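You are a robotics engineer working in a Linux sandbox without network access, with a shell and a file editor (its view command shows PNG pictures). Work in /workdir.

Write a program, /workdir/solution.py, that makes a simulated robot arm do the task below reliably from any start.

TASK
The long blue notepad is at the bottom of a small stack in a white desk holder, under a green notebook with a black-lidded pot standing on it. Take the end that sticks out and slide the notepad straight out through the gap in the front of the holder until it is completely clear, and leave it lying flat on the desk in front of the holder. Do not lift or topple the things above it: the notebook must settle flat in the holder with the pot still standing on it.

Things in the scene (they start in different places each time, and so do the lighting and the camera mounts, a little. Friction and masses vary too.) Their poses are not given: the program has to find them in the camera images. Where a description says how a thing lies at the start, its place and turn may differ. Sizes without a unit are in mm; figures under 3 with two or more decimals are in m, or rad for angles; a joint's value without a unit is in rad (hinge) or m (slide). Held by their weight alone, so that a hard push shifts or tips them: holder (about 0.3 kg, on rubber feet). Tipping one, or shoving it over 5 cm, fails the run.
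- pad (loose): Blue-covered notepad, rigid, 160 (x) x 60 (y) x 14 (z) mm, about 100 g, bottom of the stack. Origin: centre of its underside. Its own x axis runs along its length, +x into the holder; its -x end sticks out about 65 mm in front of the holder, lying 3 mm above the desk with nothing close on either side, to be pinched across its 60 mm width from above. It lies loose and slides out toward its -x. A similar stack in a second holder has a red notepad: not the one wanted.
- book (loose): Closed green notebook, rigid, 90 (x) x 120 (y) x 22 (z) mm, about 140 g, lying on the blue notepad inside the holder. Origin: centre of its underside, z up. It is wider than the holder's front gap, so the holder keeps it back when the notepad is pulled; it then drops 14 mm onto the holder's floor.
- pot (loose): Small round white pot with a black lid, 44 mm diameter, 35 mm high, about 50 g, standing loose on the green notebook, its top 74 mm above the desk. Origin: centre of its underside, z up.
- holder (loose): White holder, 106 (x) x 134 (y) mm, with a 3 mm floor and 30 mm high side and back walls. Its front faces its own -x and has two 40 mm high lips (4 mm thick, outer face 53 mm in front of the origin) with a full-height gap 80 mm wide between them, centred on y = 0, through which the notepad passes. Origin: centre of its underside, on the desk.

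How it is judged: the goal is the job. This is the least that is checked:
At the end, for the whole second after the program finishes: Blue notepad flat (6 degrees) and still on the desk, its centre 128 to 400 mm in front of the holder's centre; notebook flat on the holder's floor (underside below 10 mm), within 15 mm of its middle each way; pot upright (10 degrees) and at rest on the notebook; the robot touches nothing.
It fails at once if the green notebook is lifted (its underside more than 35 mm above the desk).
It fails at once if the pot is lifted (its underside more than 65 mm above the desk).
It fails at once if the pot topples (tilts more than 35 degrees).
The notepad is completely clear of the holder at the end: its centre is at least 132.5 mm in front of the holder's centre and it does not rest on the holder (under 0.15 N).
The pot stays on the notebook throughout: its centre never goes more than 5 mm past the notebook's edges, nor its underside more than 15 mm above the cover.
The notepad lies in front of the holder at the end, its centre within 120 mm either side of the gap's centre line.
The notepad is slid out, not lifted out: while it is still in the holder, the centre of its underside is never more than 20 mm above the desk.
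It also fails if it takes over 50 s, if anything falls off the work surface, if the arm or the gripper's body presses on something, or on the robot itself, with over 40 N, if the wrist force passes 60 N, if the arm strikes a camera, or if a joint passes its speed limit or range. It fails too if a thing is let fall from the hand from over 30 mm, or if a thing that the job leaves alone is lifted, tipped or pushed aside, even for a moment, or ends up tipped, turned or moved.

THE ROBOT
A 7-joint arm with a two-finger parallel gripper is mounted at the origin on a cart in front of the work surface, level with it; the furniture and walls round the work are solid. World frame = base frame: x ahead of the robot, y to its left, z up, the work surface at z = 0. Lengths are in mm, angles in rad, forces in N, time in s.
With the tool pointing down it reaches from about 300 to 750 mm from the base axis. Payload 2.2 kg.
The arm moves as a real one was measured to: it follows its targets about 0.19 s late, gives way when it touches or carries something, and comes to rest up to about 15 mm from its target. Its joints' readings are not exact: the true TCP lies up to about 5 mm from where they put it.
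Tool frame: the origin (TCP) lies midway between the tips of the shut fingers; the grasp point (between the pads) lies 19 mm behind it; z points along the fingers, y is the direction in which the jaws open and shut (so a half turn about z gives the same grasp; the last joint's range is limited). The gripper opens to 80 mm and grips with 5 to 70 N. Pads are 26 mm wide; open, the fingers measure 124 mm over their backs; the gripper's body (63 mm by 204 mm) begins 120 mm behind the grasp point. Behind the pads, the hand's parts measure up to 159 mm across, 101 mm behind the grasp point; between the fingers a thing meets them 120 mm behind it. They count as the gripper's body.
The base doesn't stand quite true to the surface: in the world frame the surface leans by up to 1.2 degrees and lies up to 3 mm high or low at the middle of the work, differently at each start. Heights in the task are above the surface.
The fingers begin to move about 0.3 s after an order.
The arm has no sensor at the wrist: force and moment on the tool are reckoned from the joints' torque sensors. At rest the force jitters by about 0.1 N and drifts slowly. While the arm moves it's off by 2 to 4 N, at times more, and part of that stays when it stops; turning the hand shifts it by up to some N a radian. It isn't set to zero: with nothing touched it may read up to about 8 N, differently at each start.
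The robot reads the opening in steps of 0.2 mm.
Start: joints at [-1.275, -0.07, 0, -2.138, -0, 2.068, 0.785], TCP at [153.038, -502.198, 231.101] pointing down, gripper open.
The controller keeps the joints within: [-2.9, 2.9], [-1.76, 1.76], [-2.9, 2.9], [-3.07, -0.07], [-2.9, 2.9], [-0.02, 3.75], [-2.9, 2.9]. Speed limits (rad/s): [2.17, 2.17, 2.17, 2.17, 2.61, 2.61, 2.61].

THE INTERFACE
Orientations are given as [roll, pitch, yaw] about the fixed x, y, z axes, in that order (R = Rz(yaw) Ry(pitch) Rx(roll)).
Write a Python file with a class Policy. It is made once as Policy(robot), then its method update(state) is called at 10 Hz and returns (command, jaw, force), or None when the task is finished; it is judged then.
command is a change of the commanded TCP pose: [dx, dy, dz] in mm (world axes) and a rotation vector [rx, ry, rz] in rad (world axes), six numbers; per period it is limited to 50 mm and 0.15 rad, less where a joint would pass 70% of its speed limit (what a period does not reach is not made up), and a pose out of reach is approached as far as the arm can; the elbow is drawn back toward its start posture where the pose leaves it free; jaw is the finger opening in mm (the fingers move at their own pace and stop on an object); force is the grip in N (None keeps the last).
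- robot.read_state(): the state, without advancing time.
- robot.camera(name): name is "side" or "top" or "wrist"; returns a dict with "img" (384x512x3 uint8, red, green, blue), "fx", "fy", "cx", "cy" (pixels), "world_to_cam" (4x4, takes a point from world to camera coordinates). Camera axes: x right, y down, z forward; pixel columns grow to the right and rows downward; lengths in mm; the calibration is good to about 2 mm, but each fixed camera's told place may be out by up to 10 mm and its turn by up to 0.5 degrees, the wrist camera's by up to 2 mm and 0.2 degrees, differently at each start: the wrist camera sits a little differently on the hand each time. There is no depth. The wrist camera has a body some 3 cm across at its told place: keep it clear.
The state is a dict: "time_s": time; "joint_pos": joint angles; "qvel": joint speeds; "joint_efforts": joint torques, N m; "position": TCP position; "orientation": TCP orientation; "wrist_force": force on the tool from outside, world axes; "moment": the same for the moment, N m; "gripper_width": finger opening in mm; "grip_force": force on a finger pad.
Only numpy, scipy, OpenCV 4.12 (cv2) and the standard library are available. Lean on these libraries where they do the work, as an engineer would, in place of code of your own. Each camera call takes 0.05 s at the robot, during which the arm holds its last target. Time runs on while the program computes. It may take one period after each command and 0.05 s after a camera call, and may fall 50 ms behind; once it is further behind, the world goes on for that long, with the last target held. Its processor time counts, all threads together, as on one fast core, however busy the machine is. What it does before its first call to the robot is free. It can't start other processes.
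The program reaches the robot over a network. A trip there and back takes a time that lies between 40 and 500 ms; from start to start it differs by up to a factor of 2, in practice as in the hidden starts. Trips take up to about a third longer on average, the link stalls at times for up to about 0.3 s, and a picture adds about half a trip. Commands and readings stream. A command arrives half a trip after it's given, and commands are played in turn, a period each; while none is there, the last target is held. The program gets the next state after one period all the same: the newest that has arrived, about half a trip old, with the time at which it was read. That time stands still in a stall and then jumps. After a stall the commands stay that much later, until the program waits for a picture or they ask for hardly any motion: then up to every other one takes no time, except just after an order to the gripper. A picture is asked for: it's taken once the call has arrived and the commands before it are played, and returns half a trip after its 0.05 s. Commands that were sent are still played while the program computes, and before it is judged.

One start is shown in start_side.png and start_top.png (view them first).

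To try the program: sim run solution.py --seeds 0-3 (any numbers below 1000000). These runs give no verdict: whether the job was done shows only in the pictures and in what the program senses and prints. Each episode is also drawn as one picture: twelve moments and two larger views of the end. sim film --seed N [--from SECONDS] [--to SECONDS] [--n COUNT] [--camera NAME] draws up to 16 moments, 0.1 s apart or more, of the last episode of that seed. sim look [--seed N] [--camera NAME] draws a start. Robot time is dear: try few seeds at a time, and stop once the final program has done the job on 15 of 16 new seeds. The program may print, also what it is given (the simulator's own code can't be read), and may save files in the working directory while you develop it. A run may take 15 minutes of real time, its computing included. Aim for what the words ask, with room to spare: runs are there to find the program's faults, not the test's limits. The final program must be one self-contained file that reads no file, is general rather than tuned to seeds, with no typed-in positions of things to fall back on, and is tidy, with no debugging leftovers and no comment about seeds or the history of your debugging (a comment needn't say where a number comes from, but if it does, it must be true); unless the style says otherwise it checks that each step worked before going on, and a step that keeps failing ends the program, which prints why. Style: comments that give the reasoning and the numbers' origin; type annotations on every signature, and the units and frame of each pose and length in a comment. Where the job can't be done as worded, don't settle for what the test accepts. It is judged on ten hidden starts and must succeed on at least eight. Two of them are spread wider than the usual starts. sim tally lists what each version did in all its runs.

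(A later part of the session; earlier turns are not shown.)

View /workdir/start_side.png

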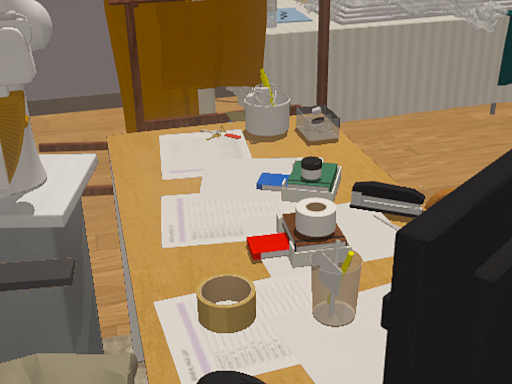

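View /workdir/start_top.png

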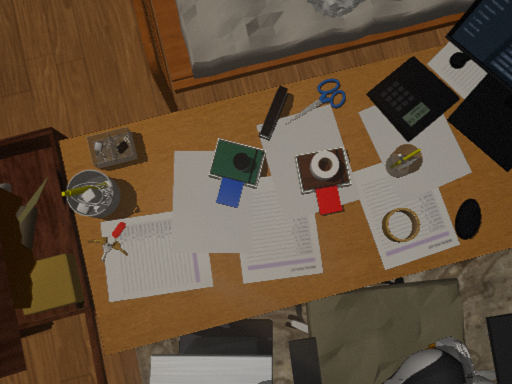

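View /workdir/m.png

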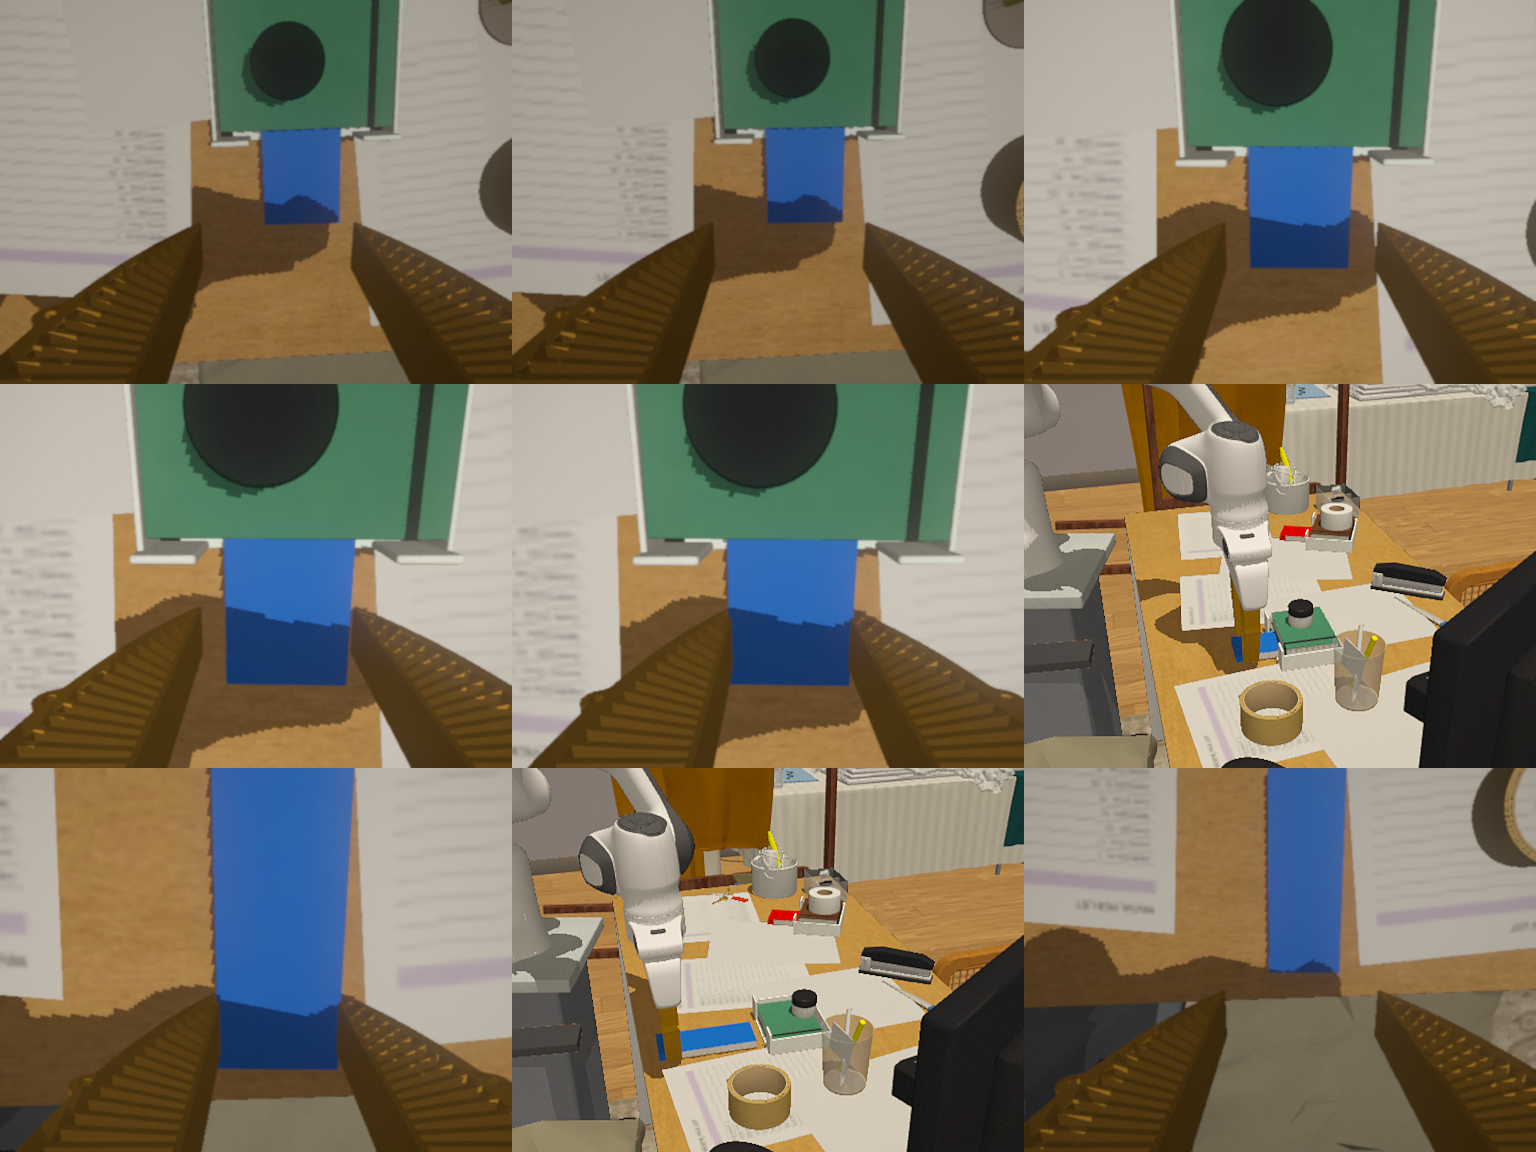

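```bash
cd /workdir; sim film --seed 1 --from 32.4 --to 35.4 --n 16 --camera side; python3 -c "
import pickle,numpy as np,cv2
L,P=pickle.load(open('data/probe1.pkl','rb'))
I=[p[1]['img'][:,:,::-1] for p in P if p[0]=='top']
cv2.imwrite('m.png',np.hstack([cv2.resize(i[140:300,280:420],None,fx=5,fy=5,interpolation=cv2.INTER_CUBIC) for i in I]))"
```

View /workdir/m.png

View /workdir/pics/film_2_1.png

```text
picture: /workdir/pics/part_0_1.png
```

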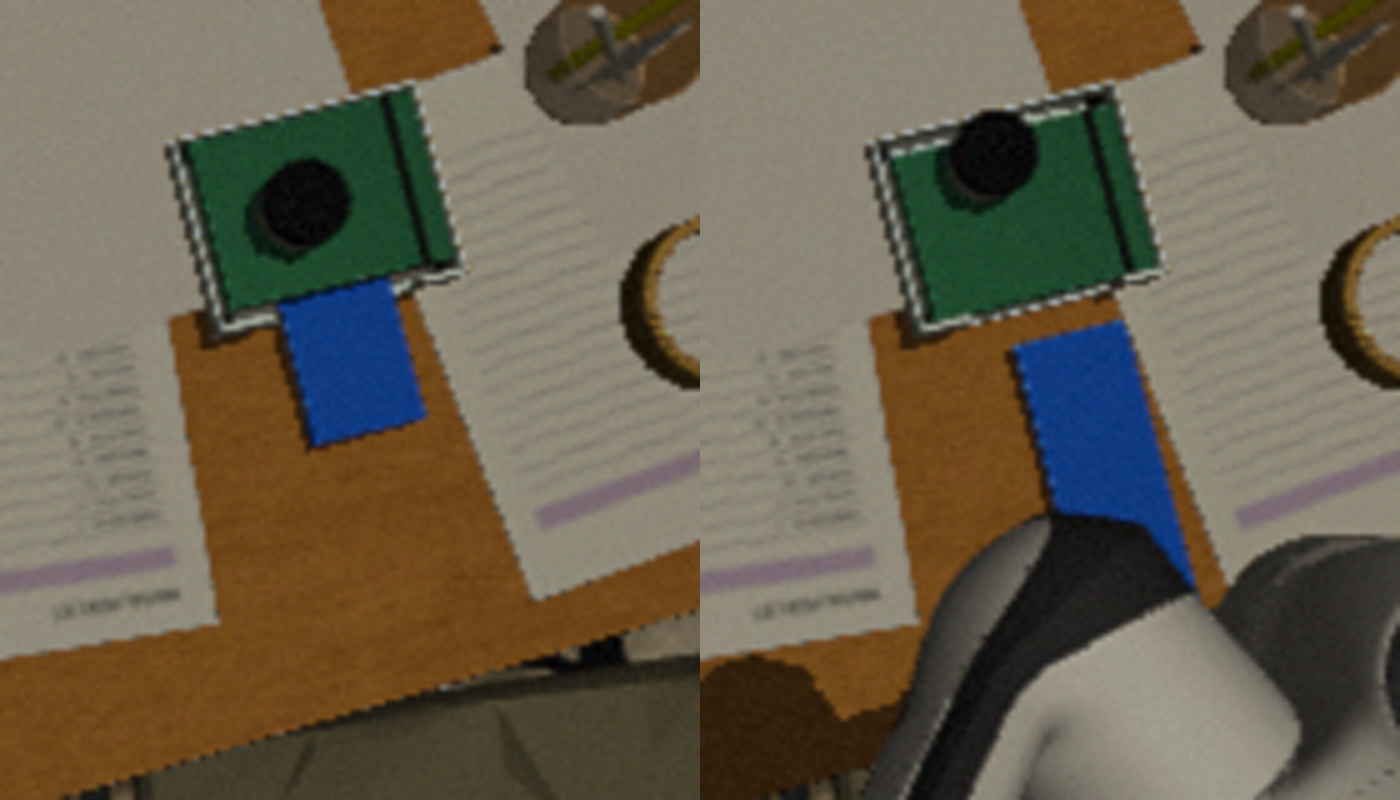

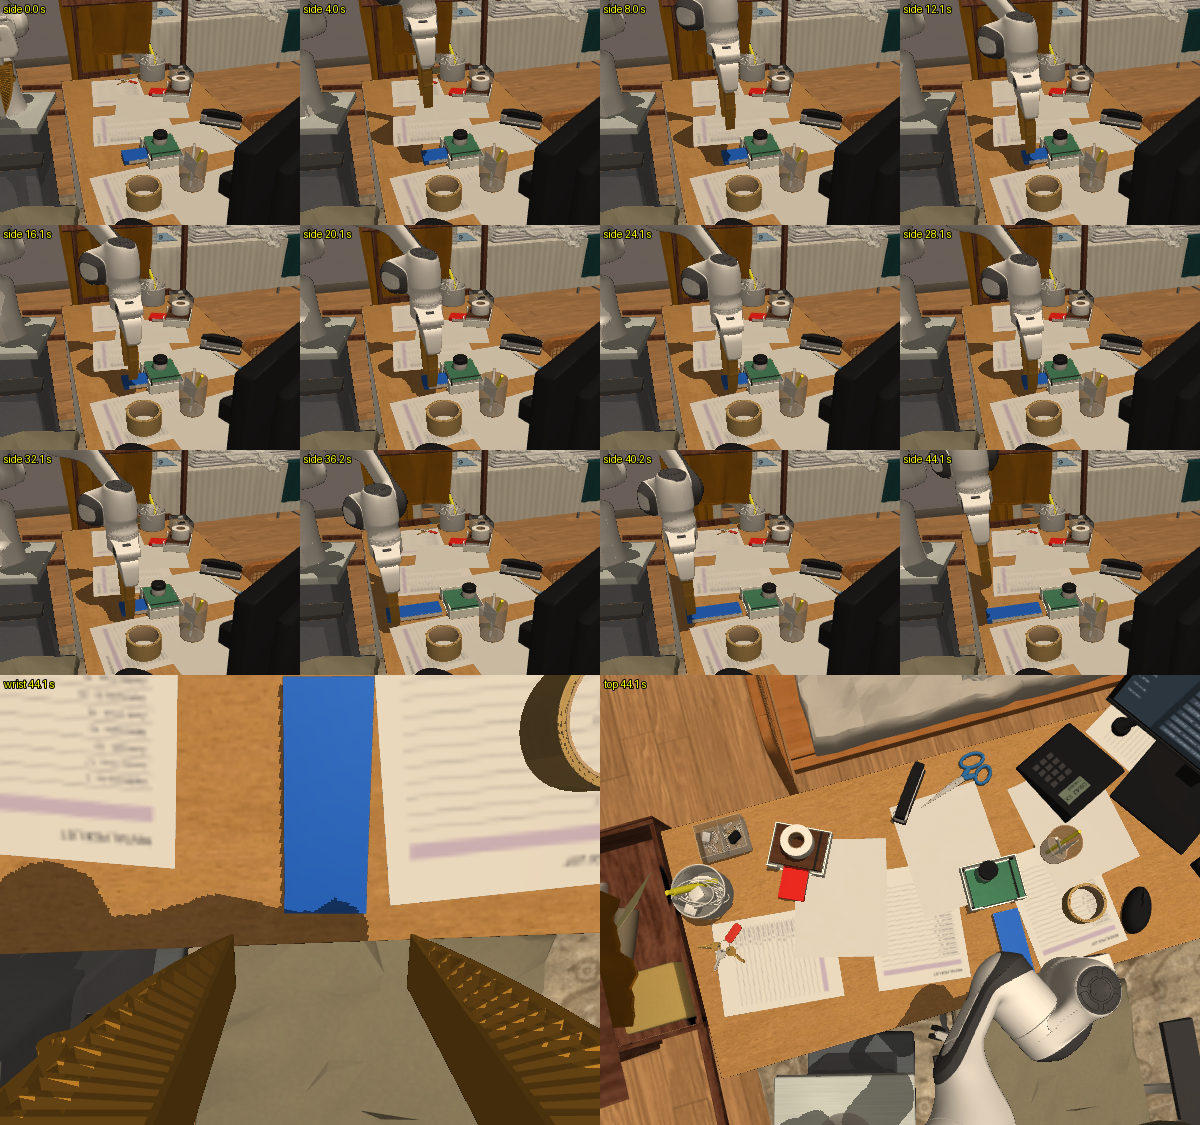

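View /workdir/pics/part_0_1.png

```bash
cd /workdir; ls . data pics; python3 -c "import mujoco" ; python3 -c "import matplotlib; print('mpl')"
```

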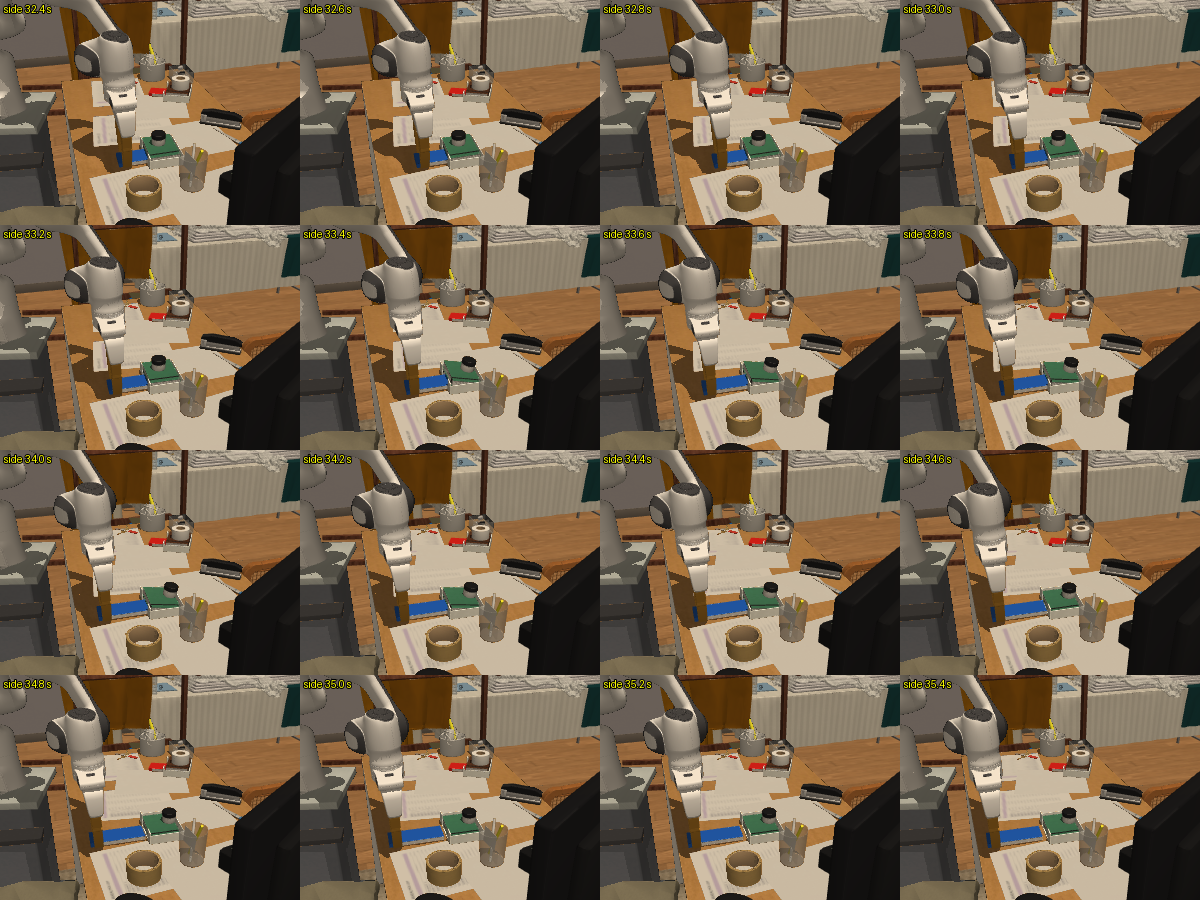

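```text
.:
data
m.png
pics
probe.py
start_side.png
start_top.png

data:
probe0.pkl
probe1.pkl

pics:
film_2_1.png
look_1.png
look_2.png
look_3.png
look_4.png
look_5.png
look_6.png
look_7.png
look_8.png
part_0_1.png
Traceback (most recent call last):
  File "<string>", line 1, in <module>
    import matplotlib; print('mpl')
    ^^^^^^^^^^^^^^^^^
ModuleNotFoundError: No module named 'matplotlib'
```

```bash
cd /workdir; cat > model2d.py <<'E'
import numpy as np, itertools
V=[10,37,80,120,170,230,300,400,550];MU=[.25,.32,.4,.55,.8];X0=[-12,0,12]
C=np.array(list(itertools.product(X0,MU,V)),float);x0,mu,v=C.T;N=len(C)
g=9810;mb,mp=.14,.05;Ib=mb*(90**2+22**2)/12;Ip=mp*(3*22**2+35**2)/12
b=np.full(N,-4+25j);p=-4+x0+53.5j;vb=np.zeros(N,complex);vp=vb.copy();tb=np.zeros(N);tp=tb.copy();wb=tb.copy();wp=tb.copy()
e=-4+x0*.26+2;dt=2e-5;k=2e4;c=40
cr=lambda r,f:(r.conj()*f).imag
def con(d,n,vr,m):
    u=vr*np.conj(n);fn=np.where(d>0,np.maximum(k*d-c*u.real,0),0)
    return n*(fn+1j*np.clip(-300*u.imag,-m*fn,m*fn))
mx=np.zeros(N);mt=mx.copy();mbt=mx.copy()
for i in range(int(1.6/dt)):
    e=e-v*dt;Rb=np.exp(1j*tb);Rp=np.exp(1j*tp);Fb=np.full(N,-1j*mb*g);Fp=np.full(N,-1j*mp*g);Tb=0;Tp=0
    for s in(-1,1):
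        r=Rb*(45*s-11j);q=b+r;u=vb+1j*wb*r
        f=con(-q.imag,1j,u,.4)+con(s*q.real-49,-s+0j,u,.4)
        if s<0:f=f+con(np.where((q.real<e)&(q.imag>13),14-q.imag,-1),1j,u+v,.4)
        Fb+=f;Tb=Tb+cr(r,f)
        r=Rp*(22*s-17.5j);rb=p+r-b;l=rb/Rb
        f=con(11-l.imag,1j*Rb,vp+1j*wp*r-vb-1j*wb*rb,mu);Fp+=f;Tp=Tp+cr(r,f);Fb-=f;Tb=Tb-cr(rb,f)
    r=e+14j-b;l=r/Rb;f=con(np.where(l.real>-45,l.imag+11,-1),1j*Rb,vb+1j*wb*r+v,.4);Fb+=f;Tb=Tb+cr(r,f)
    vb+=Fb/mb*dt;vp+=Fp/mp*dt;wb+=Tb/Ib*dt;wp+=Tp/Ip*dt;b=b+vb*dt;p=p+vp*dt;tb+=wb*dt;tp+=wp*dt
    sl=((p-b)/Rb).real-x0;mx=np.where(abs(sl)>abs(mx),sl,mx);mt=np.maximum(mt,abs(tp))
np.set_printoptions(linewidth=200,suppress=True,precision=0)
print(V,MU,X0);print('slide\n',mx.reshape(3,5,-1));print('pot tilt\n',np.degrees(mt).reshape(3,5,-1))
E
time python3 model2d.py
```

```text
[10, 37, 80, 120, 170, 230, 300, 400, 550] [0.25, 0.32, 0.4, 0.55, 0.8] [-12, 0, 12]
slide
 [[[127.  70.  46.  35.  26.  19.  14.   9.   6.]
  [ 36.  30.  26.  23.  20.  16.  13.   9.   6.]
  [ 17.  19.  18.  17.  15.  13.  12.   9.   7.]
  [  8.  12.  11.  10.  10.   9.   7.   8.   7.]
  [  4.   7.   7.   6.   6.   5.   4.   5.   6.]]

 [[136.  80.  45.  33.  23.  17.  13.   8.   6.]
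  [ 43.  31.  24.  19.  15.  13.  11.   8.   5.]
  [ 17.  17.  15.  14.  12.   9.   8.   7.   5.]
  [  7.  10.   9.   9.   8.   7.   6.   5.   5.]
  [  3.   5.   4.   4.   4.   3.   3.   2.   3.]]

 [[139.  95.  44.  30.  21.  15.  11.   8.   5.]
  [ 53.  31.  21.  16.  12.   9.   8.   6.   3.]
  [ 17.  15.  12.  11.   8.   6.   5.   4.  -2.]
  [  6.   7.   6.   6.   5.   4.   3.   2.  -2.]
  [  2.   3.   3.   2.   2.   2.   2.   1.  -1.]]]
pot tilt
 [[[15. 14. 13. 13. 12. 11. 11. 10.  9.]
  [15. 14. 13. 13. 12. 11. 11. 10.  9.]
  [15. 14. 13. 13. 12. 11. 11. 10.  9.]
  [15. 14. 13. 13. 12. 11. 11. 10.  9.]
  [16. 15. 14. 13. 12. 11. 11. 10.  9.]]

 [[16. 15. 14. 13. 12. 12. 11. 10.  9.]
  [16. 15. 14. 13. 12. 12. 11. 10.  9.]
  [16. 15. 14. 13. 12. 12. 11. 10.  9.]
  [16. 15. 14. 13. 12. 12. 11. 10.  9.]
  [16. 15. 14. 13. 12. 12. 11. 10.  9.]]

 [[17. 16. 14. 14. 13. 12. 11. 11. 10.]
  [17. 16. 14. 14. 13. 12. 11. 11. 10.]
  [17. 16. 14. 14. 13. 12. 11. 11. 10.]
  [17. 16. 14. 14. 13. 12. 11. 11. 10.]
  [17. 16. 14. 14. 13. 12. 11. 11.  9.]]]

real	0m19.566s
user	0m19.653s
sys	0m0.033s
```

```bash
cd /workdir; cat > solution.py <<'E'
"""Slide the blue notepad out from under the green notebook and its pot.

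Steps: find the stack from above, measure the pad's free end with the wrist
camera, pinch it, ease it out until the notebook rests on the holder's lips,
draw it clear in one brisk stroke, set it down and inspect the result.

Why brisk: once the pad's far end passes the notebook's middle, the notebook
tips back by up to asin(14 / 45) = 18 degrees and the pot slides down it. The
further the pad has got when the notebook lands, the gentler that slope is.

Units: mm, rad, N, s. Points are in the world (base) frame unless said otherwise.
A tool pose is [x, y, z, lean about x, lean about y, yaw]: the TCP in mm and
angles in rad about the world axes, with no lean when the tool points down.
"""
from collections import deque
from dataclasses import dataclass
from typing import Any, Generator, Iterator, Optional

import cv2
import numpy as np
from scipy.ndimage import map_coordinates
from scipy.spatial.transform import Rotation
from scipy.stats import theilslopes

Array = np.ndarray
Picture = dict[str, Any]  # as robot.camera returns it
HsvRange = tuple[tuple[int, int, int], tuple[int, int, int]]
Steps = Iterator[Array]   # one command a period: mm and rad, world axes

# Sizes from the task, mm; the *_TOP heights are above the desk at the start.
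PAD_LENGTH, PAD_WIDTH, PAD_THICKNESS, PAD_TOP = 160.0, 60.0, 14.0, 17.0
BOOK_LENGTH, BOOK_WIDTH, BOOK_TOP = 90.0, 120.0, 39.0
POT_RADIUS, POT_HEIGHT = 22.0, 35.0
BOOK_SETBACK = 8.0  # centred notebook's front edge behind the holder's face: 53 - 90 / 2

# OpenCV HSV. The pad shows hue 109 and the notebook 73; wide ranges admit shadows.
BLUE: HsvRange = ((98, 110, 30), (128, 255, 255))
GREEN: HsvRange = ((50, 70, 20), (95, 255, 255))

# Plan, mm.
TRAVEL_HEIGHT = 220.0  # world z of the TCP: near the start's, well above the desk's clutter
SURVEY_HEIGHT = 130.0  # TCP above the pad's top: shows the pad and the whole notebook
CLOSE_HEIGHT = 60.0    # TCP above the pad's top: a close view, with room left to steer
GRASP_INSET = 25.0     # from the free end: the 26 mm fingers stay 27 mm from the holder
GRASP_DEPTH = 12.0     # tips below the pad's top, which leaves 5 mm to the desk
SEAT_TRAVEL = 14.0     # over the notebook's 8 mm of play; it tips only after about 45
CLEARANCE = 25.0       # wanted between pad and holder; more would near the desk's edge
MIN_CLEARANCE = 10.0   # accepted between pad and holder: well over the camera's error
JAW_OPEN = 80.0

PERIOD = 0.1           # s
LAG_PERIODS = 8        # from a command to its reading: 0.19 s of arm, a slow trip, a period
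STROKE_SPEED = 280.0   # mm/s; in a planar model it halves the pot's slide against 40 mm/s
GRIP_FORCE = 35.0      # N; the whole stack weighs 3 N, so sliding takes only a few
TOUCH_FORCE = 1.0      # N on an open finger, which reads 0 in free air
ATTEMPTS = 3
LAST_ATTEMPT_TIME = 28.0  # s; an attempt takes about 20 of the 50 s allowed
UP = np.array([0.0, 0.0, 1.0])


class StepFailed(Exception):
    """A step did not work; the message says why."""


@dataclass
class Pad:
    """The pad's frame: x along it into the holder, y to the left, z up."""

    end: Array  # origin: middle of the top edge at the free end, world, mm
    yaw: float  # of its x axis about world z, rad

    @property
    def axes(self) -> Array:
        """The pad's x, y and z axes as rows, in the world frame."""
        return Rotation.from_euler("z", self.yaw).as_matrix().T

    def to_world(self, x: Array | float, y: Array | float, z: Array | float) -> Array:
        """World points (mm) of pad-frame coordinates (mm), which are broadcast."""
        return self.end + np.stack(np.broadcast_arrays(x, y, z), axis=-1) @ self.axes

    def to_local(self, points: Array) -> Array:
        """Pad-frame coordinates (mm) of world points (mm)."""
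        return (points - self.end) @ self.axes.T


# ---------------------------------------------------------------- perception

def camera_centre(picture: Picture) -> Array:
    """The camera's place, world, mm."""
    return np.linalg.inv(picture["world_to_cam"])[:3, 3]


def back_project(picture: Picture, pixels: Array, z: float) -> Array:
    """World points (mm) where (column, row) pixels meet the plane at world z (mm)."""
    plane = (pixels - [picture["cx"], picture["cy"]]) / [picture["fx"], picture["fy"]]
    rays = np.c_[plane, np.ones(len(plane))] @ picture["world_to_cam"][:3, :3]
    centre = camera_centre(picture)
    return centre + rays * (z - centre[2]) / rays[:, 2:]


def sample(picture: Picture, channel: Array, points: Array) -> Array:
    """Values of a one-channel image at world points (mm); 0 outside the view."""
    to_cam = picture["world_to_cam"]
    x, y, z = np.moveaxis(points @ to_cam[:3, :3].T + to_cam[:3, 3], -1, 0)
    where = [picture["fy"] * y / z + picture["cy"], picture["fx"] * x / z + picture["cx"]]
    return map_coordinates(channel, where, output=float, order=1)


def colour_mask(picture: Picture, colour: HsvRange) -> Array:
    """1 where the picture has the colour, less specks and thin lines."""
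    hsv = cv2.cvtColor(cv2.medianBlur(picture["img"], 3), cv2.COLOR_RGB2HSV)
    mask = cv2.inRange(hsv, *colour) // 255
    return cv2.morphologyEx(mask, cv2.MORPH_OPEN, np.ones((5, 5), np.uint8))


def find_pad(picture: Picture) -> Pad:
    """Roughly place the pad: the blue rectangle of its width that leads to green."""
    green = colour_mask(picture, GREEN)
    outlines, _ = cv2.findContours(
        colour_mask(picture, BLUE), cv2.RETR_EXTERNAL, cv2.CHAIN_APPROX_SIMPLE)
    beyond, across = np.mgrid[10:90:5, -50:51:5]  # mm from the end of the blue: the notebook
    best, best_share = None, 0.2  # a low bar: the pot and the picture's edge hide some green
    for outline in outlines:
        points = back_project(picture, outline[:, 0], PAD_TOP)[:, :2].astype(np.float32)
        centre, sides, degrees = cv2.minAreaRect(points)
        if min(sides) < 40 or cv2.contourArea(points) < 0.7 * sides[0] * sides[1]:
            continue  # too small or too ragged for the pad
        for quarter in range(4):
            length, width = sides[quarter % 2], sides[1 - quarter % 2]
            if abs(width - PAD_WIDTH) > 15:
                continue
            pad = Pad(np.array([*centre, PAD_TOP]), wrap(np.radians(degrees + 90 * quarter)))
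            pad.end = pad.to_world(-length / 2, 0, 0)
            cover = pad.to_world(length + beyond, across, BOOK_TOP - PAD_TOP)
            share = sample(picture, green, cover).mean()
            if share > best_share:
                best, best_share = pad, share
    if best is None:
        raise StepFailed("no blue notepad seen next to a green notebook")
    return best


def edge_offsets(picture: Picture, points: Array, outward: Array) -> Array:
    """How far (mm) the blue ends beyond each world point (mm) along a unit vector."""
    blueness = picture["img"][..., 2].astype(np.float32) - picture["img"][..., 0]
    offsets = np.linspace(-5, 5, 41)
    profiles = sample(picture, blueness, points[:, None] + offsets[:, None] * outward)
    fall = -np.gradient(profiles, axis=1)
    # The centroid of the steepest part places the edge to a fraction of a pixel.
    weights = np.maximum(fall - 0.3 * fall.max(axis=1, keepdims=True), 1e-9)
    return weights @ offsets / weights.sum(axis=1)


def refine_pad(picture: Picture, pad: Pad) -> Pad:
    """Fit the three edges of the free end; the known width gives the height."""
    along, across = np.linspace(6, 56, 26), np.linspace(-22, 22, 12)  # mm, off the corners
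    eye = camera_centre(picture)
    for _ in range(3):
        ahead, left, _up = pad.axes
        on_left = edge_offsets(picture, pad.to_world(along, PAD_WIDTH / 2, 0), left)
        on_right = edge_offsets(picture, pad.to_world(along, -PAD_WIDTH / 2, 0), -left)
        on_end = edge_offsets(picture, pad.to_world(0, across, 0), -ahead)
        middle = theilslopes((on_left - on_right) / 2, along)
        end = pad.to_world(-np.median(on_end), middle.intercept, 0)
        scale = PAD_WIDTH / (PAD_WIDTH + np.median(on_left + on_right))
        pad = Pad(eye + scale * (end - eye), pad.yaw + np.arctan(middle.slope))
    # The desk's lean (8 mm) and offset (3) and the arm's (5) and camera's (2) errors.
    if abs(pad.end[2] - PAD_TOP) > 18:
        raise StepFailed(f"the notepad's top seems to lie at z = {pad.end[2]:.0f} mm")
    return pad


def cover_map(picture: Picture, pad: Pad, z: float) -> tuple[Array, Array]:
    """Map the notebook's cover, z mm above the pad's top, in cells of 1 mm.

    Returns the cells' (x, y) in the pad's frame, mm, and which of them are green.
    """
    x, y = np.mgrid[0:330, -90:91]  # holds the notebook before and after the pull
    green = sample(picture, colour_mask(picture, GREEN), pad.to_world(x, y, z)) > 0.5
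    if green.sum() < 0.2 * BOOK_LENGTH * BOOK_WIDTH:
        raise StepFailed("too little of the green notebook is in view")
    return np.dstack([x, y]), green


def pad_clearance(picture: Picture, pad: Pad) -> float:
    """Gap (mm) from the pad's far end to the holder's face; negative while inside."""
    # The camera is about above the notebook's front edge, so its height hardly matters.
    cells, green = cover_map(picture, pad, BOOK_TOP - PAD_TOP)
    front = cells[np.argmax(green.sum(axis=1) > BOOK_WIDTH / 3), 0, 0]
    return float(front) - BOOK_SETBACK - PAD_LENGTH


def pot_margin(picture: Picture, pad: Pad) -> float:
    """How far (mm) the pot's centre is inside the notebook's edges, the pad being out."""
    cover_z = BOOK_TOP - 2 * PAD_THICKNESS  # dropped cover above the pad on the desk
    cells, green = cover_map(picture, pad, cover_z)
    cover = cv2.boxPoints(cv2.minAreaRect(cells[green].astype(np.float32)))
    x, y = cells[..., 0], cells[..., 1]
    value = picture["img"].max(axis=2)
    cover_value = np.median(sample(picture, value, pad.to_world(x[green], y[green], cover_z)))
    dark = (value < 0.7 * cover_value) & (colour_mask(picture, GREEN) == 0)
    lid_level = pad.to_world(x, y, cover_z + POT_HEIGHT)
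    lid = (sample(picture, dark.view(np.uint8), lid_level) > 0.5) & (x > PAD_LENGTH)
    # The lid is the largest dark disc; the notebook's dark band is far narrower.
    radii = cv2.distanceTransform(lid.view(np.uint8), cv2.DIST_L2, 5)
    if radii.max() < 0.6 * POT_RADIUS:
        raise StepFailed("the pot's lid is not to be seen above the notebook")
    centre = cells.reshape(-1, 2)[radii.argmax()]
    return cv2.pointPolygonTest(cover, centre.astype(float), True)


# -------------------------------------------------------------------- motion

def wrap(angle: float) -> float:
    """The same angle (rad) within -pi..pi."""
    return (angle + np.pi) % (2 * np.pi) - np.pi


def tool_rotation(pose: Array) -> Rotation:
    """World orientation of a tool pose."""
    return Rotation.from_rotvec([*pose[3:5], 0]) * Rotation.from_euler("xz", [np.pi, pose[5]])


class Arm:
    """Steers the soft, late arm: the target it sends is the wanted pose plus a trim.

    Joint friction holds the arm several mm off its target, in a direction that
    depends on how it moves, so the trim is learnt during the move that needs it.
    """

    def __init__(self, state: dict[str, Any]) -> None:
        self.state = state
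        self.fresh = True  # False while the link stalls
        self.jaw = JAW_OPEN  # ordered opening, mm
        # Tool poses (world; mm, rad); the trim is a difference of two such.
        self.wanted = np.array([*state["position"], 0, 0, state["orientation"][2]])
        self.sent = self.wanted.copy()
        self.trim = np.zeros(6)
        self.past_trims = deque([self.trim], maxlen=LAG_PERIODS)
        self.past_positions = deque([self.position], maxlen=3)

    @property
    def position(self) -> Array:
        """The TCP as last read, world, mm."""
        return np.asarray(self.state["position"])

    def observe(self, state: dict[str, Any]) -> None:
        """Take in this period's state."""
        self.fresh = state["time_s"] > self.state["time_s"]
        self.state = state
        if self.fresh:
            self.past_positions.append(self.position)

    def command(self) -> Array:
        """This period's change of target: mm and a rotation vector, world axes."""
        before, self.sent = self.sent, self.wanted + self.trim
        self.past_trims.append(self.trim)
        turn = tool_rotation(self.sent) * tool_rotation(before).inv()
        return np.r_[self.sent[:3] - before[:3], turn.as_rotvec()]

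    def advance(self, direction: Array, speed: float) -> Array:
        """One period along a world unit vector at `speed` mm/s, trimming out sideways error."""
        self.wanted[:3] += direction * speed * PERIOD
        if self.fresh:
            shift = self.wanted[:3] - self.position
            actual = Rotation.from_euler("xyz", self.state["orientation"])
            error = np.r_[shift, (tool_rotation(self.wanted) * actual.inv()).as_rotvec()]
            error -= self.trim - self.past_trims[0]  # trim sent, but not yet in the readings
            error[:3] -= direction * (error[:3] @ direction)  # along the path it is only lag
            # Bounded near the arm's 15 mm resting error, so a blocked arm can't wind up.
            limit = np.repeat([18.0, 0.05], 3)
            self.trim = np.clip(self.trim + 0.3 * error, -limit, limit)
        return self.command()

    def move(self, goal: Array, yaw: float, speed: float) -> Steps:
        """Glide straight to a TCP goal (world, mm) and yaw (rad) at a mean `speed` mm/s."""
        start, end = self.wanted, np.array([*goal, 0, 0, yaw])
        # 0.8 rad/s peaks at 0.12 rad a period, within the 0.15 allowed.
        duration = max(np.linalg.norm(goal - start[:3]) / speed, abs(yaw - start[5]) / 0.8)
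        for u in np.linspace(0, 1, int(duration / PERIOD) + 3)[1:]:
            self.wanted = start + (end - start) * u * u * (3 - 2 * u)
            yield self.command()

    def settle(self) -> Steps:
        """Hold until the readings have caught up and the TCP is still, 2 s at most."""
        for period in range(20):
            yield self.command()
            still = np.ptp(self.past_positions, axis=0).max() < 0.5
            if period >= LAG_PERIODS - 1 and self.fresh and still:
                return

    def set_jaw(self, opening: float) -> Steps:
        """Order an opening (mm); wait until it is reached or the fingers grip, 3 s at most."""
        closing, self.jaw = opening < self.jaw, opening
        for _ in range(30):
            yield self.command()
            gripping = closing and self.state["grip_force"] > 0.8 * GRIP_FORCE
            if gripping or abs(self.state["gripper_width"] - opening) < 2:
                return
        raise StepFailed(f"the fingers stuck at {self.state['gripper_width']:.0f} mm")


# ---------------------------------------------------------------------- task

class Policy:
    """Runs the job as a generator that gives one command a period."""

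    def __init__(self, robot: Any) -> None:
        self.robot = robot
        self.arm = Arm(robot.read_state())
        self.steps = self.run()

    def update(self, state: dict[str, Any]) -> Optional[tuple[Array, float, float]]:
        """Return (command in mm and rad, world axes; jaw, mm; grip, N), or None at the end."""
        self.arm.observe(state)
        try:
            command = next(self.steps, None)
        except StepFailed as failure:
            print(f"Stopped: {failure}.")
            return None
        return None if command is None else (command, self.arm.jaw, GRIP_FORCE)

    def run(self) -> Steps:
        """The whole job; a missed grasp or a short pull is tried again from a new look."""
        arm = self.arm
        _, pad = yield from self.look("top")
        survey = pad.to_world(GRASP_INSET, 0, SURVEY_HEIGHT)  # TCP, world, mm
        yield from arm.move(np.array([*survey[:2], TRAVEL_HEIGHT]), pad.yaw, 250)
        yield from arm.move(survey, pad.yaw, 150)
        yield from arm.settle()
        picture, pad = yield from self.look("wrist")
        clearance = pad_clearance(picture, pad)
        survey = pad.to_world(GRASP_INSET, 0, SURVEY_HEIGHT)

        trouble = "time ran out"
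        for _ in range(ATTEMPTS):
            if arm.state["time_s"] > LAST_ATTEMPT_TIME:
                break
            try:
                pad = yield from self.grasp(pad)
                yield from self.pull(pad, CLEARANCE - clearance)
                trouble = "the pull fell short"
            except StepFailed as failure:
                trouble = str(failure)
                print(f"Backing off: {trouble}.")
            yield from self.let_go(survey, pad.yaw)
            picture, pad = yield from self.look("wrist")
            clearance = pad_clearance(picture, pad)
            if clearance >= MIN_CLEARANCE:
                margin = pot_margin(picture, pad)
                if margin < 0:
                    raise StepFailed("the notepad is out, but the pot has left the notebook")
                print(f"Done: notepad {clearance:.0f} mm clear of the holder, "
                      f"pot's centre {margin:.0f} mm inside the notebook's edges.")
                return
        raise StepFailed(f"the notepad is still not clear of the holder: {trouble}")

    def look(self, camera: str) -> Generator[Array, None, tuple[Picture, Pad]]:
        """Take a picture and place the pad in it; a bad picture is taken again."""
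        for _ in range(ATTEMPTS):
            picture = self.robot.camera(camera)
            try:
                pad = find_pad(picture)
                # The top camera, at 2.6 mm a pixel, is too coarse for the edge fit.
                return picture, refine_pad(picture, pad) if camera == "wrist" else pad
            except StepFailed as failure:
                trouble = str(failure)
            yield self.arm.command()
        raise StepFailed(f"{camera} camera: {trouble}")

    def grasp(self, pad: Pad) -> Generator[Array, None, Pad]:
        """Measure the free end from close by, pinch it, and return that measurement."""
        arm = self.arm
        yield from arm.move(pad.to_world(GRASP_INSET, 0, CLOSE_HEIGHT), pad.yaw, 90)
        yield from arm.settle()
        _, pad = yield from self.look("wrist")
        yield from arm.move(pad.to_world(GRASP_INSET, 0, CLOSE_HEIGHT), pad.yaw, 90)

        # One unbroken descent keeps the joints' friction, and so the trim, steady. It
        # slows with the height still to go, so that little is left in flight at the end.
        for _ in range(70):
            to_go = pad.to_local(arm.position)[2] + GRASP_DEPTH
            if to_go < 2 or arm.state["grip_force"] > TOUCH_FORCE:
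                break
            unsent = pad.to_local(arm.wanted[:3])[2] + GRASP_DEPTH
            speed = np.clip(1.2 * (unsent - 4), 4, 30)
            yield arm.advance(-UP, speed if arm.fresh else 0)
        yield from arm.settle()
        # The open jaws leave 10 mm a side; the tips must cover half the pad's thickness.
        x, y, z = pad.to_local(arm.position)
        if abs(x - GRASP_INSET) > 10 or abs(y) > 6 or z > -PAD_THICKNESS / 2:
            raise StepFailed("the fingers did not get down round the notepad")
        yield from arm.set_jaw(0)
        self.check_grip()
        return pad

    def check_grip(self) -> None:
        """The jaws must be a pad's width apart, less the 2 to 3 mm that the fingers give."""
        width = self.arm.state["gripper_width"]
        if not PAD_WIDTH - 8 < width < PAD_WIDTH + 3:
            raise StepFailed(f"the notepad is not in the fingers (opening {width:.0f} mm)")

    def pull(self, pad: Pad, distance: float) -> Steps:
        """Draw the pad `distance` mm along its own axis, so it keeps its place in the gap."""
        arm = self.arm
        start, out = arm.position, -pad.axes[0]  # world: mm, unit vector
        # Follow the line through where the pad was really gripped; the target doesn't jump.
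        arm.trim = arm.trim + np.r_[arm.wanted[:3] - start, 0, 0, 0]
        arm.past_trims.extend([arm.trim] * LAG_PERIODS)
        arm.wanted[:3] = start

        # Slowly at first: the notebook meets the lips gently, and the trim adapts. If
        # nothing gives, 50 mm of stretch at the measured 0.65 N/mm stays under 35 N.
        while (arm.position - start) @ out < SEAT_TRAVEL:
            if (arm.wanted[:3] - start) @ out > 50:
                yield from arm.move(arm.position, pad.yaw, 90)
                yield from arm.settle()
                raise StepFailed("the notepad does not slide")
            self.check_grip()
            yield arm.advance(out, 10 if arm.fresh else 0)

        stroke = max(distance - (arm.position - start) @ out - 5, 1)  # 5 mm are in flight
        periods = int(np.ceil(stroke / (STROKE_SPEED * PERIOD)))
        for _ in range(periods):
            arm.wanted[:3] += out * stroke / periods
            yield arm.command()
        yield from arm.settle()
        self.check_grip()

        # Down by the holder's 3 mm floor and the desk's lean; the arm gives way to the rest.
        yield from arm.move(arm.wanted[:3] - 6 * UP, pad.yaw, 20)
        yield from arm.settle()

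    def let_go(self, survey: Array, yaw: float) -> Steps:
        """Open, rise straight to above the pot, and go to `survey` (world, mm) at `yaw` (rad)."""
        arm = self.arm
        yield from arm.set_jaw(JAW_OPEN)
        yield from arm.move(np.array([*arm.wanted[:2], survey[2]]), yaw, 120)
        yield from arm.move(survey, yaw, 150)
        yield from arm.settle()
E
cat > devtail.py <<'E'

import pickle as _pk, time as _t
_P=Policy
class _R:
    def __init__(s,r,p): s.r=r;s.p=p
    def read_state(s): return s.r.read_state()
    def camera(s,n):
        c=s.r.camera(n);s.p.append((n,c));return c
class Policy(_P):
    def __init__(s,r):
        s.pics=[];s.log=[];super().__init__(_R(r,s.pics))
    def update(s,st):
        o=super().update(st)
        g=s.steps;n=[]
        while g is not None and g.gi_frame: n.append(g.gi_code.co_name);g=g.gi_yieldfrom
        s.log.append((st,s.arm.wanted.copy(),s.arm.trim.copy(),'/'.join(n[1:])))
        if o is None:
            f='data/r%d.pkl'%(_t.time()*1000);_pk.dump((s.log,s.pics),open(f,'wb'));print(f)
        return o
E
python3 -c "
import pickle,time,numpy as np,solution as S
L,P=pickle.load(open('data/probe1.pkl','rb'))
for n,c,st in P[:5]:
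    t=time.time();p=S.find_pad(c);print(n,p.end.round(1),np.degrees(p.yaw).round(2))
    if n=='wrist':p=S.refine_pad(c,p);print('   ',p.end.round(1),np.degrees(p.yaw).round(2),S.pad_clearance(c,p),time.time()-t)
"
```

```text
top [ 458.5 -360.8   17. ] 10.68
wrist [ 464.8 -378.9   17. ] 14.3
    [ 465.3 -378.8   20.2] 14.53 -89.0 0.016496896743774414
wrist [ 464.6 -379.    17. ] 14.53
    [ 465.1 -378.8   20.1] 14.58 -89.0 0.010802984237670898
wrist [ 464.3 -377.9   17. ] 14.4
    [ 465.1 -377.7   19.3] 14.61 -89.0 0.011998653411865234
wrist [ 464.3 -377.5   17. ] 14.54
    [ 465.2 -377.    18.9] 14.61 -89.0 0.01192474365234375
```

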